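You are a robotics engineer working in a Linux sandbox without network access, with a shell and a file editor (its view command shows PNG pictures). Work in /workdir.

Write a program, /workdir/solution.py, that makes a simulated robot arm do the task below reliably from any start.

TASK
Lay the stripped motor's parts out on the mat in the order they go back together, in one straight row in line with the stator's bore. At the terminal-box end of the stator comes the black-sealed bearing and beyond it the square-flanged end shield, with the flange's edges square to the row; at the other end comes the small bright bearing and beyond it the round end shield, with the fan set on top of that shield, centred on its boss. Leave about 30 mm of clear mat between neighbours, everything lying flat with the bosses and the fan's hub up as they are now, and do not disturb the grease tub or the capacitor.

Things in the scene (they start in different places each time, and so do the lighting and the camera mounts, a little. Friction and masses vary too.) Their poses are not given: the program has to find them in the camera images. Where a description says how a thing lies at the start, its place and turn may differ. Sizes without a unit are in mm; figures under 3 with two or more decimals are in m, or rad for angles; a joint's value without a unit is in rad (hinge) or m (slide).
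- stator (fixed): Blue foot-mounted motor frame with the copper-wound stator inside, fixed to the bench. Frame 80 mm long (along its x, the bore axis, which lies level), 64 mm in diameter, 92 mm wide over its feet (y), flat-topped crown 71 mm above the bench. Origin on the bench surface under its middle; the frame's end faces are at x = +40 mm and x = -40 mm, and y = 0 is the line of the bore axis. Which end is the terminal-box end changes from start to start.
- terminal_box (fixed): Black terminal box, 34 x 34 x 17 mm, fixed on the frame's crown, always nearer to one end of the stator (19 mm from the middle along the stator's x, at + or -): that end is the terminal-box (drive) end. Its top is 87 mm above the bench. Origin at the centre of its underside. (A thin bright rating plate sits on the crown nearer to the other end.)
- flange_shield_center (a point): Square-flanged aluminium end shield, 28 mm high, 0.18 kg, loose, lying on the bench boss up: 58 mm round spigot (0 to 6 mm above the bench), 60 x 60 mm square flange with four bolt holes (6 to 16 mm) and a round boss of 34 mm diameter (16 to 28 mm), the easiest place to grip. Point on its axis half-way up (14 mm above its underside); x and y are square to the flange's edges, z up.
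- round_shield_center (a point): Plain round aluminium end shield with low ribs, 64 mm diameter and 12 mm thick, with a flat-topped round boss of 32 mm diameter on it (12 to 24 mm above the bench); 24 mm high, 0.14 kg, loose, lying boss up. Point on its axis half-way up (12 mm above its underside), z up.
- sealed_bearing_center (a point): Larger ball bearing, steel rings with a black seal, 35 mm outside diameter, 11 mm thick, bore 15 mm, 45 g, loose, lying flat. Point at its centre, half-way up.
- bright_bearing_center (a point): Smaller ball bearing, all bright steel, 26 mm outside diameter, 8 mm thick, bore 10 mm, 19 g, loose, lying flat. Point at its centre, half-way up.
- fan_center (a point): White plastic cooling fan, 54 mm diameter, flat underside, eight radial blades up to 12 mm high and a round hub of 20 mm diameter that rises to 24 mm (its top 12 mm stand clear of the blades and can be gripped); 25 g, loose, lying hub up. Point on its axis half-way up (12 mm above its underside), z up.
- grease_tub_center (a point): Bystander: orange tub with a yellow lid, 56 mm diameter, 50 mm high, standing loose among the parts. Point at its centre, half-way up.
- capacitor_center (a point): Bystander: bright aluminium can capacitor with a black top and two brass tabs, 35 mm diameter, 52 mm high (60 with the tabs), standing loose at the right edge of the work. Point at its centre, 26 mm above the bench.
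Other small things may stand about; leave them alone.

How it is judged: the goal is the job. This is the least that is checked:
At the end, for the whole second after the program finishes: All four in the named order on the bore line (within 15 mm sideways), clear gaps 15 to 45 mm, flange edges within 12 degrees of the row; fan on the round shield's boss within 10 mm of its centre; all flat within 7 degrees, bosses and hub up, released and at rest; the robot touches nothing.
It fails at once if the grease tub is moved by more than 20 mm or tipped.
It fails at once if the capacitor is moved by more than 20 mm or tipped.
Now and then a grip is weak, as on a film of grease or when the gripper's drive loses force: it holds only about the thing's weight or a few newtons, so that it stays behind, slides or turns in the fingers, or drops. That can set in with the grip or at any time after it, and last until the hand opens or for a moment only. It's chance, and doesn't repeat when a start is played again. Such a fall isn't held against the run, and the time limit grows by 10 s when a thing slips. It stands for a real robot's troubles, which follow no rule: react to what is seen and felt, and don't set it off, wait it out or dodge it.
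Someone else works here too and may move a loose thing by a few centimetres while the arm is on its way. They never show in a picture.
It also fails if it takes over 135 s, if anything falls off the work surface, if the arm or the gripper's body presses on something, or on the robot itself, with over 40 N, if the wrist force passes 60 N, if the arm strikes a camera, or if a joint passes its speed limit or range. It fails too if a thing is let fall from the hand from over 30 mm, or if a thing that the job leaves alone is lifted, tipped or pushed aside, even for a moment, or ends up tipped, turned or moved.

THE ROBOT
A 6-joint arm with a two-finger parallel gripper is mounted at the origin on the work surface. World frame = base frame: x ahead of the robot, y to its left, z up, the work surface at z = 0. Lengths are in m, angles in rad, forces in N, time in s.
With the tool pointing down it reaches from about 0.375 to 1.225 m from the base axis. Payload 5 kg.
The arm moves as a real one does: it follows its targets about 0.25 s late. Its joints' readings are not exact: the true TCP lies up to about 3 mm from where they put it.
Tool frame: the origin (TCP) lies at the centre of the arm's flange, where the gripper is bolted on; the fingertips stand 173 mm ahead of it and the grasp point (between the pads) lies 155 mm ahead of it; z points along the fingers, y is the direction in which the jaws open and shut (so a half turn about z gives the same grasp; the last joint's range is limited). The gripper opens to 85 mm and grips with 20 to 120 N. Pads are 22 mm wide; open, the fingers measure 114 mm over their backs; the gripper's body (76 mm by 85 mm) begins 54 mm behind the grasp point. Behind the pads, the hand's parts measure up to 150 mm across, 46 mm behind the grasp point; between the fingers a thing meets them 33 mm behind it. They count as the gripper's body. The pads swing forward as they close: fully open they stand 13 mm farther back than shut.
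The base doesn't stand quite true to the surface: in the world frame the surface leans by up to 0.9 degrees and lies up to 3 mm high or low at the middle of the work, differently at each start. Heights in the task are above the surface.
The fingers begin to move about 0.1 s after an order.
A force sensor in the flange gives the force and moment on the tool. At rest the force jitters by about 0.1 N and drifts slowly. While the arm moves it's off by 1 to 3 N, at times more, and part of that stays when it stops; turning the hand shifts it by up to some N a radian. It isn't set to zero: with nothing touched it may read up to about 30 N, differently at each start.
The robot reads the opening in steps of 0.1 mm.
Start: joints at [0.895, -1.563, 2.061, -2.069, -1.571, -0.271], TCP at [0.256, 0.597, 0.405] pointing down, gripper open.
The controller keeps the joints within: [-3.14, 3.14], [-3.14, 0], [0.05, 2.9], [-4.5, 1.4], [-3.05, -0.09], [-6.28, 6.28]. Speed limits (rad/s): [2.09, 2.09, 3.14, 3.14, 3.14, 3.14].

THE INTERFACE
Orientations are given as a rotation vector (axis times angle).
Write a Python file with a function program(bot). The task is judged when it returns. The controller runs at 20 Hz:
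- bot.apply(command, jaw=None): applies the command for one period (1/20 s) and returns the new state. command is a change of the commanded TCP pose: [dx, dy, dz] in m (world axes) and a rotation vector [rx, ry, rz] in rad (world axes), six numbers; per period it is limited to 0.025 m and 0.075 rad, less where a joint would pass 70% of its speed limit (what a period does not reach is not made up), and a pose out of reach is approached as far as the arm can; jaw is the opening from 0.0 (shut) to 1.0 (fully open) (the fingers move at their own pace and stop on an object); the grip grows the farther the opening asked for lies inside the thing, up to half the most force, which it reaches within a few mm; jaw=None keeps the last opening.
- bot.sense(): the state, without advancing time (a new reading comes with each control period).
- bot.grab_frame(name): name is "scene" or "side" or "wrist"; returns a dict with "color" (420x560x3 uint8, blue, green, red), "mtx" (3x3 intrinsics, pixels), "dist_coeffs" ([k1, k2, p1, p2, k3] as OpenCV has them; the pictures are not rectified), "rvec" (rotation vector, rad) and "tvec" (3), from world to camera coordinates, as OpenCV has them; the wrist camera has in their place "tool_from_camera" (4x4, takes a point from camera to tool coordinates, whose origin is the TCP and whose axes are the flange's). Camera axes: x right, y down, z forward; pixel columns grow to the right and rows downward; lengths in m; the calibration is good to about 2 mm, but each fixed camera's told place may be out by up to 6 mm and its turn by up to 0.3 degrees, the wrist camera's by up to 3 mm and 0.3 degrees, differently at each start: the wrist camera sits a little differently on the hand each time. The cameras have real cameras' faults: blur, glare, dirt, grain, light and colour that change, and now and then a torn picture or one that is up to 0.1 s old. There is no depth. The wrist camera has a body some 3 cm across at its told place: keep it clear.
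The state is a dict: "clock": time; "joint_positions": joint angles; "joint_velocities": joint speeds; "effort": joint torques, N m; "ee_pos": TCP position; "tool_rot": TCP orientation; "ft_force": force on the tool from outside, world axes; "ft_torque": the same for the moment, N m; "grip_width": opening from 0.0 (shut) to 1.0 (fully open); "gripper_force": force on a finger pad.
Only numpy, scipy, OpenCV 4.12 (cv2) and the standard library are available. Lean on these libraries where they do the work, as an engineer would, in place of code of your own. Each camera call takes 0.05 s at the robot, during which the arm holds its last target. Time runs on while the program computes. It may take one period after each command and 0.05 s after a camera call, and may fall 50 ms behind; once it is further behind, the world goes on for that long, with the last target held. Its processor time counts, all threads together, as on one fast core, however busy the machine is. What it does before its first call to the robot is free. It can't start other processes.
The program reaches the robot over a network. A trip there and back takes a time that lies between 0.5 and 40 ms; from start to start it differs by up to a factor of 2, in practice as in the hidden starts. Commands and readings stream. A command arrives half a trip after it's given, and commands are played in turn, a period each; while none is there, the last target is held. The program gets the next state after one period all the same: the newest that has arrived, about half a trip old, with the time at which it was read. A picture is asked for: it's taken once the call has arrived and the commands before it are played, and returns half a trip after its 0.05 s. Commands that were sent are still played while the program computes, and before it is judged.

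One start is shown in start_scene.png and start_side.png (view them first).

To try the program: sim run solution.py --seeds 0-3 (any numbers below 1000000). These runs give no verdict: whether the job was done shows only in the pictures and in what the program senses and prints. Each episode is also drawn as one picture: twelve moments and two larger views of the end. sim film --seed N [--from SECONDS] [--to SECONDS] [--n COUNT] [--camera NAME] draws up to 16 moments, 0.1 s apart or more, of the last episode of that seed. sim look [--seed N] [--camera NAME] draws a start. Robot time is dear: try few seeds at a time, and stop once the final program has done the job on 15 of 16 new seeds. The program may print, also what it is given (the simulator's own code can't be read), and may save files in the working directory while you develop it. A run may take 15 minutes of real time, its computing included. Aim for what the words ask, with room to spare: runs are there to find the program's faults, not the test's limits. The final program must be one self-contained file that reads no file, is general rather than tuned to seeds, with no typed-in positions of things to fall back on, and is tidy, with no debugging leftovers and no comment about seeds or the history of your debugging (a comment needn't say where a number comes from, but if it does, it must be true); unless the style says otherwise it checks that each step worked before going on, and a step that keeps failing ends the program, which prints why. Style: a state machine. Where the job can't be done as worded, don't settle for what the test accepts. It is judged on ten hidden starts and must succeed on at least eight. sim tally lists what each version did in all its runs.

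View /workdir/start_scene.png

View /workdir/start_side.png

```bash
cd /workdir; ls -la; sim --help; nproc; python3 -V
```

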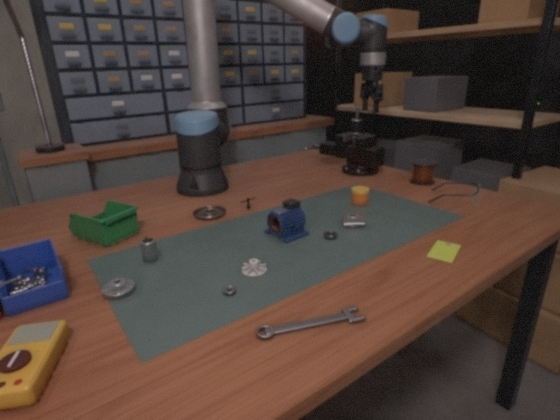

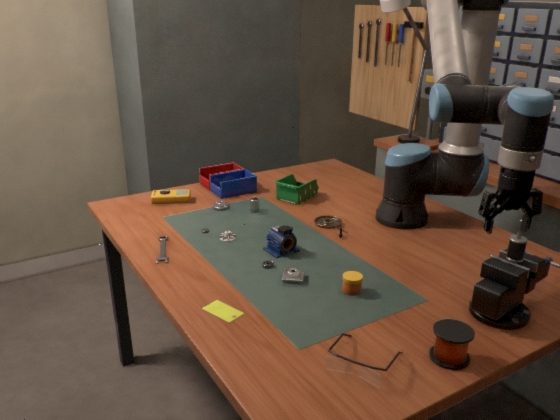

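```text
total 640
drwxr-xr-x  3 agent agent   4096 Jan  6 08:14 .
drwxr-xr-x 23 root  root    4096 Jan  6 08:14 ..
drwxr-xr-x  2 agent agent   4096 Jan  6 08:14 pics
-rw-r--r--  1 agent agent 333842 Jan  1  1970 start_scene.png
-rw-r--r--  1 agent agent 306036 Jan  1  1970 start_side.png
usage: sim [-h] {run,look,film,tally} ...

positional arguments:
  {run,look,film,tally}

options:
  -h, --help            show this help message and exit
4
Python 3.13.15
```

```bash
cd /workdir; for c in run look film tally; do sim $c --help; done; ls pics; sim look --seed 1 --camera wrist; python3 -c "import matplotlib; print(1)"; pip list 2>/dev/null
```

```text
usage: sim run [-h] [--seeds SEEDS] [--film] program

positional arguments:
  program

options:
  -h, --help     show this help message and exit
  --seeds SEEDS
  --film
usage: sim look [-h] [--seed SEED] [--camera CAMERA]

options:
  -h, --help       show this help message and exit
  --seed SEED
  --camera CAMERA
usage: sim film [-h] [--seed SEED] [--from START] [--to STOP] [--n N]
                [--camera CAMERA]

options:
  -h, --help       show this help message and exit
  --seed SEED
  --from START
  --to STOP
  --n N
  --camera CAMERA
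usage: sim tally [-h] [program]

positional arguments:
  program

options:
  -h, --help  show this help message and exit
picture: /workdir/pics/look_1.png
Traceback (most recent call last):
  File "<string>", line 1, in <module>
    import matplotlib; print(1)
    ^^^^^^^^^^^^^^^^^
ModuleNotFoundError: No module named 'matplotlib'
```

View /workdir/pics/look_1.png

```bash
cd /workdir; for s in 2 3 4 5 6 7; do sim look --seed $s --camera side; cp pics/look_$s.png pics/side_$s.png; done; python3 -c "
import cv2,numpy as np
im=[cv2.imread(f'pics/side_{s}.png') for s in range(2,8)]
print(im[0].shape)
cv2.imwrite('m.png',np.vstack([np.hstack(im[:3]),np.hstack(im[3:])]))"
```

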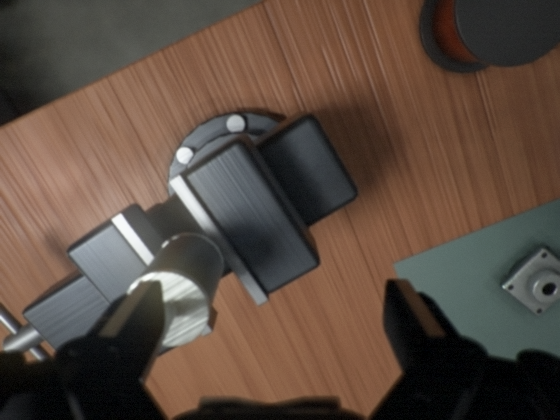

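```text
picture: /workdir/pics/look_2.png
picture: /workdir/pics/look_3.png
picture: /workdir/pics/look_4.png
picture: /workdir/pics/look_5.png
picture: /workdir/pics/look_6.png
picture: /workdir/pics/look_7.png
(420, 560, 3)
```

View /workdir/m.png

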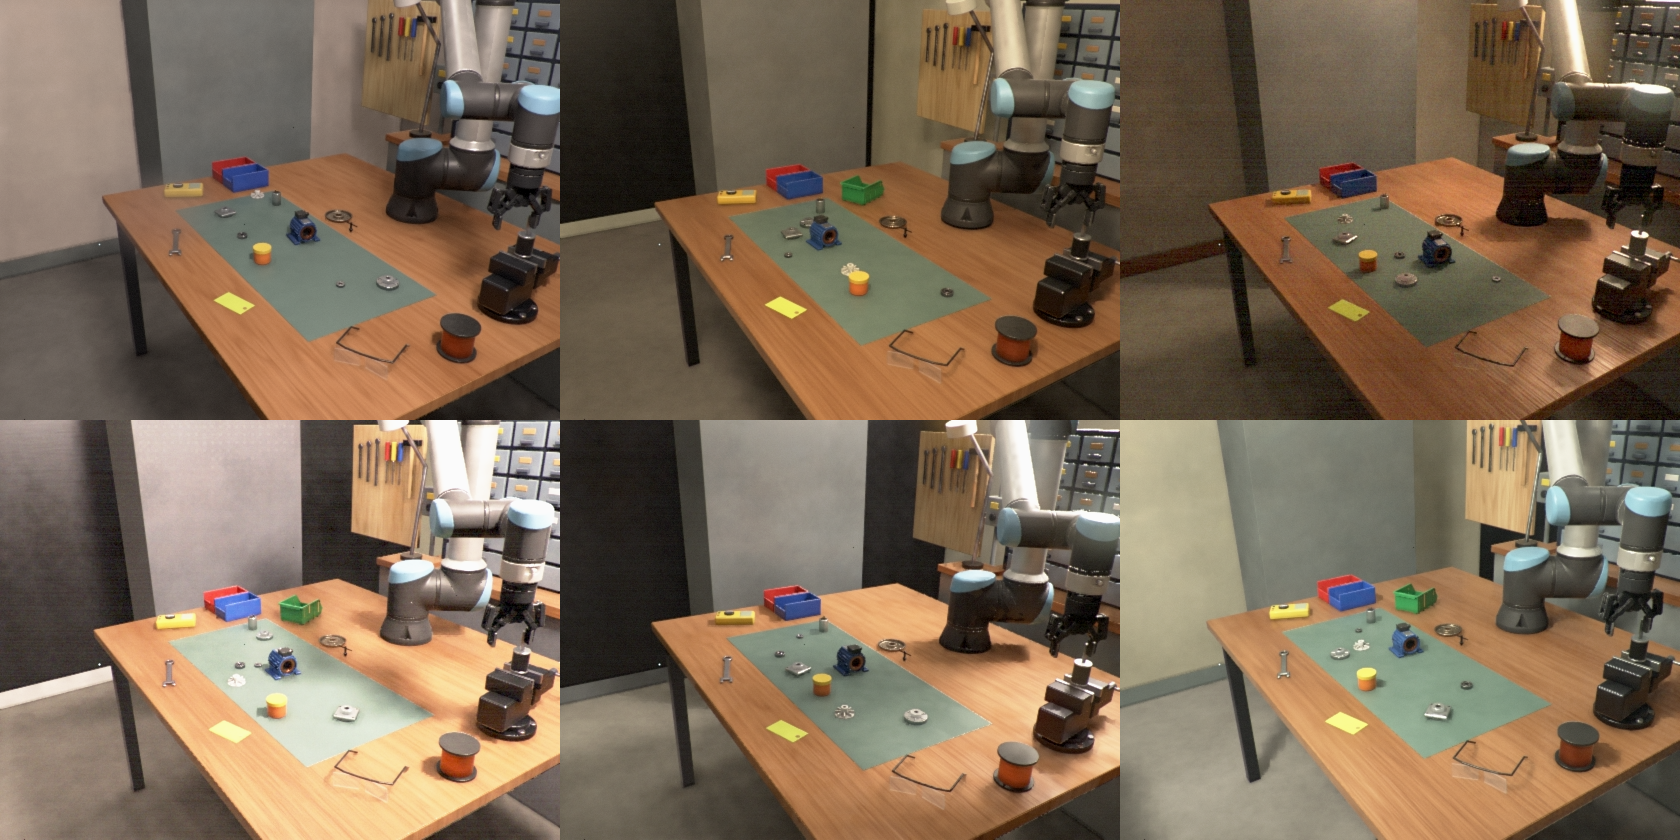

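```bash
cd /workdir; mkdir -p data; cat > probe.py <<'E'
import numpy as np, cv2, pickle, time
from scipy.spatial.transform import Rotation as R
np.set_printoptions(precision=4,suppress=True)
def program(bot):
    s=bot.sense(); print(s)
    out={}
    for n in ['scene','side','wrist']:
        f=bot.grab_frame(n); out[n]=f
        print(n,{k:v for k,v in f.items() if k!='color'})
    out['s']=s
    pickle.dump(out,open('data/probe.pkl','wb'))
E
sim run probe.py --seeds 0; ls data
```

```text
seed 0: ran (1.56 s, 0.07 s of it while the program computed)
  peaks (forces smoothed over 0.04 s; joint_speed as a share of its limit): {'wrist_N': 0.04, 'joint_speed': 0.0}
  printed:
    {'clock': 0.0, 'joint_positions': array([ 0.895 , -1.5633,  2.0612, -2.0688, -1.5708, -0.271 ]), 'joint_velocities': array([ 0.0012, -0.0005, -0.0013, -0.0014, -0.0012,  0.    ]), 'effort': array([ -0.0087, -42.3249, -41.3945,  -4.1407,  -0.0127,   0.0116]), 'ee_pos': array([0.256 , 0.5975, 0.4047]), 'tool_rot': array([-2.6226, -1.7295, -0.0002]), 'ft_force': array([  4.3115,   7.6531, -12.7786]), 'ft_torque': array([ 0.1808, -0.2427, -0.0836]), 'gripper_force': 0.0, 'grip_width': 0.9999765807962527}
    scene {'mtx': array([[376.075,   0.   , 280.375],
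           [  0.   , 375.9  , 209.85 ],
           [  0.   ,   0.   ,   1.   ]]), 'dist_coeffs': array([-0.028 ,  0.0185,  0.    ,  0.    ,  0.    ]), 'rvec': array([ 1.7809,  0.8975, -0.5983]), 'tvec': array([-0.2946, -0.0875,  1.3834])}
    side {'mtx': array([[533.1667,   0.    , 286.2667],
           [  0.    , 533.1667, 221.4   ],
           [  0.    ,   0.    ,   1.    ]]), 'dist_coeffs': array([-0.0038,  0.    ,  0.    ,  0.    ,  0.    ]), 'rvec': array([ 0.6261,  2.3111, -1.5017]), 'tvec': array([ 0.4495, -0.0223,  1.9607])}
    wrist {'mtx': array([[378.35 ,   0.   , 280.375],
           [  0.   , 378.175, 209.85 ],
           [  0.   ,   0.   ,   1.   ]]), 'dist_coeffs': array([-0.028 ,  0.0185,  0.    ,  0.    ,  0.    ]), 'tool_from_camera': array([[-0.0002, -0.9558, -0.2941,  0.0747],
           [ 1.    , -0.0005,  0.0008,  0.0002],
           [-0.0009, -0.2941,  0.9558,  0.0303],
           [ 0.    ,  0.    ,  0.    ,  1.    ]])}
1 run
probe.pkl
```

```bash
cd /workdir; cat > ortho.py <<'E'
import pickle,cv2,numpy as np
from scipy.spatial.transform import Rotation as R
d=pickle.load(open('data/probe.pkl','rb'))
print(R.from_rotvec(d['s']['tool_rot']).as_matrix())
xs=np.arange(0.2,1.1,0.001);ys=np.arange(-0.7,0.7,0.001)
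Y,X=np.meshgrid(ys,xs);P=np.stack([X,Y,0*X],-1).reshape(-1,3)
o=[]
for n in ['scene','side']:
    f=d[n];print(-R.from_rotvec(f['rvec']).inv().apply(f['tvec']))
    uv=cv2.projectPoints(P,f['rvec'],f['tvec'],f['mtx'],f['dist_coeffs'])[0].reshape(*X.shape,2).astype('f4')
    im=cv2.remap(f['color'],uv,None,1)
    for x in range(0,900,100): cv2.line(im,(0,x),(1400,x),(255,255,255));cv2.putText(im,f'{0.2+x/1000:.1f}',(0,x+12),0,.5,(0,255,255))
    for y in range(0,1400,100): cv2.line(im,(y,0),(y,900),(255,255,255));cv2.putText(im,f'{-.7+y/1000:.1f}',(y,30),0,.5,(0,255,255))
    o.append(im)
cv2.imwrite('m.png',np.vstack(o))
E
python3 ortho.py
```

View /workdir/m.png

```text
[[ 3.93828206e-01  9.19184062e-01  6.47591525e-05]
 [ 9.19184060e-01 -3.93828210e-01  7.57327932e-05]
 [ 9.51163576e-05  2.96998706e-05 -9.99999995e-01]]
[ 1.2294406  -0.55972255  0.42816199]
[1.33570081 1.30210248 0.75308024]
```

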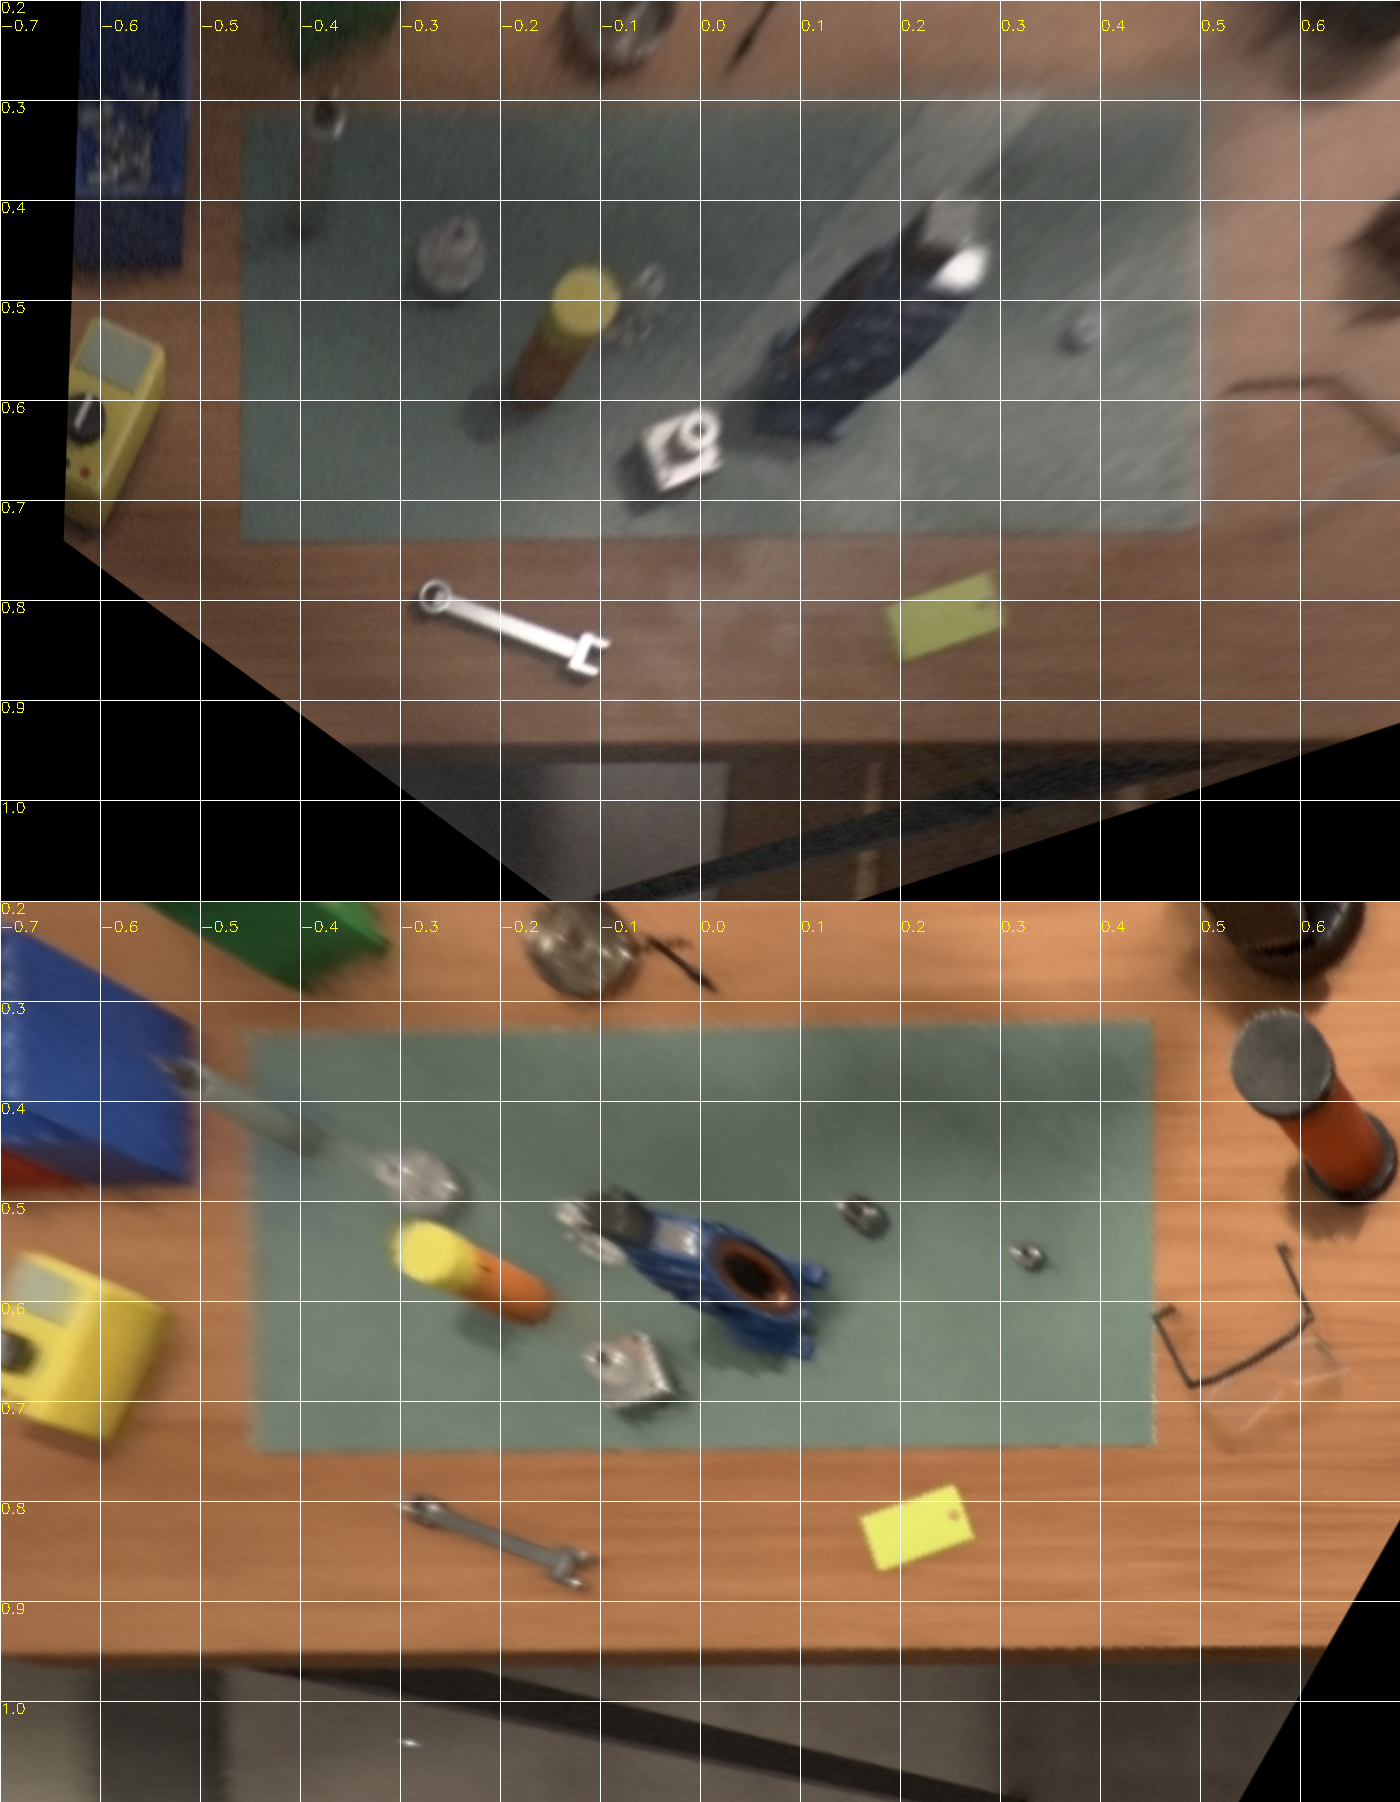

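```bash
cd /workdir; cat > probe.py <<'E'
import numpy as np, cv2, pickle, time, os
from scipy.spatial.transform import Rotation as R
np.set_printoptions(precision=4,suppress=True)
def down(yaw,tilt=0): return R.from_euler('z',yaw)*R.from_euler('x',np.pi)*R.from_euler('y',tilt)
def program(bot):
    s=bot.sense(); cur=[s['ee_pos'].copy(),R.from_rotvec(s['tool_rot'])]
    log=[];fr=[]
    def go(p,r,v=0.4):
        p=np.array(p,float);p0,r0=cur;rv=(r*r0.inv()).as_rotvec()
        T=max(1.5*np.linalg.norm(p-p0)/v,1.5*np.linalg.norm(rv)/1.3,0.6);n=int(T*20)+1;u0=0
        for i in range(1,n+1):
            t=i/n;u=t*t*(3-2*t)
            s=bot.apply(np.r_[(p-p0)*(u-u0),rv*(u-u0)]);u0=u;log.append((p0+(p-p0)*u,s))
        cur[:]=p,r
        for i in range(14): s=bot.apply(np.zeros(6));log.append((p,s))
        print(s['clock'],s['ee_pos']-p,(R.from_rotvec(s['tool_rot'])*r.inv()).as_rotvec(),s['ft_force'])
    def snap():
        f=bot.grab_frame('wrist');f['s']=bot.sense();fr.append(f)
    for y in (0.27,0,-0.27):
        go([0.53,y,0.50],down(0,0.15));snap()
    for x,y in ((0.55,-0.3),(0.55,-0.1),(0.55,0.1),(0.55,0.3)):
        go([x,y,0.31],down(0));snap()
    k=len([f for f in os.listdir('data') if f.startswith('sv')])
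    pickle.dump((fr,log),open(f'data/sv_{time.time_ns()}_{os.getpid()}.pkl','wb'))
E
sim run probe.py --seeds 0,4,5 ; ls data
cat > show.py <<'E'
import pickle,glob,cv2,numpy as np,sys
for i,fn in enumerate(sorted(glob.glob('data/sv*'))):
    fr,log=pickle.load(open(fn,'rb'))
    im=[f['color'] for f in fr]; im+=[0*im[0]]*(9-len(im))
    cv2.imwrite(f'm{i}.png',np.vstack([np.hstack(im[k:k+3]) for k in (0,3,6)]))
E
python3 show.py
```

```text
seed 0: ran (13.47 s)
  peaks (forces smoothed over 0.04 s; joint_speed as a share of its limit): {'wrist_N': 1.61, 'joint_speed': 0.34}
  printed:
    2.3417 [-0.0001  0.0001 -0.    ] [-0.      0.      0.0004] [  7.49     5.0311 -13.1968]
    4.1583 [ 0.      0.0002 -0.    ] [ 0.  0. -0.] [  7.5181   4.4047 -12.1931]
    5.975 [ 0.      0.0002 -0.    ] [ 0.  0. -0.] [  7.9893   4.3898 -12.3814]
    7.4917 [-0.      0.      0.0002] [ 0.     -0.0002 -0.    ] [  8.254    4.0814 -13.1835]
    9.0083 [ 0.     -0.0002  0.    ] [-0. -0.  0.] [  7.525   3.962 -12.9  ]
    10.575 [ 0.     -0.0002 -0.    ] [-0. -0.  0.] [  7.5518   4.1026 -12.9673]
    12.0917 [ 0.     -0.0002 -0.    ] [-0.  0.  0.] [  8.6385   4.0044 -13.3623]
seed 4: ran (13.47 s)
  peaks (forces smoothed over 0.04 s; joint_speed as a share of its limit): {'wrist_N': 1.64, 'joint_speed': 0.34}
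  printed:
    2.3417 [-0.0001  0.0001 -0.    ] [-0.      0.      0.0004] [-9.8533  2.2081 -2.8225]
    4.1583 [0.     0.0002 0.    ] [-0.  0. -0.] [-9.5094  2.1232 -3.0318]
    5.975 [0.     0.0002 0.    ] [ 0.  0. -0.] [-9.2796  2.2237 -3.2022]
    7.4917 [-0.      0.      0.0002] [ 0.     -0.0002 -0.    ] [-8.551   2.1151 -2.8548]
    9.0083 [ 0.     -0.0002  0.    ] [-0. -0.  0.] [-9.2327  0.7197 -2.852 ]
    10.575 [ 0.     -0.0002  0.    ] [-0. -0.  0.] [-9.6167  1.6648 -2.136 ]
    12.0917 [ 0.     -0.0003 -0.    ] [-0. -0.  0.] [-8.55    1.7503 -2.6597]
seed 5: ran (13.47 s)
  peaks (forces smoothed over 0.04 s; joint_speed as a share of its limit): {'wrist_N': 1.63, 'joint_speed': 0.34}
  printed:
    2.3417 [-0.0001  0.0001 -0.    ] [-0.      0.      0.0004] [ 2.8155 -9.226  -1.7142]
    4.1583 [ 0.      0.0002 -0.    ] [-0.  0. -0.] [  2.9971 -10.0873  -1.5393]
    5.975 [ 0.      0.0002 -0.    ] [ 0.  0. -0.] [ 3.74   -9.8761 -1.5112]
    7.4917 [-0.      0.      0.0002] [ 0.     -0.0002 -0.    ] [ 3.7736 -9.8972 -2.0097]
    9.0083 [ 0.     -0.0002 -0.    ] [0. 0. 0.] [  3.5229 -10.382   -1.788 ]
    10.575 [ 0.     -0.0002 -0.    ] [0. 0. 0.] [ 4.0027 -9.6507 -2.1659]
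    12.0917 [ 0.     -0.0002 -0.    ] [0. 0. 0.] [ 3.8593 -9.8685 -2.028 ]
seed 0 drawn, picture: /workdir/pics/film_4_0.png
seed 4 drawn, picture: /workdir/pics/film_4_4.png
seed 5 drawn, picture: /workdir/pics/film_4_5.png
3 run
probe.pkl
sv_1799223526372953814_1525.pkl
sv_1799223526433989375_1527.pkl
sv_1799223527166043521_1526.pkl
```

View /workdir/m0.png

View /workdir/m1.png

View /workdir/m2.png

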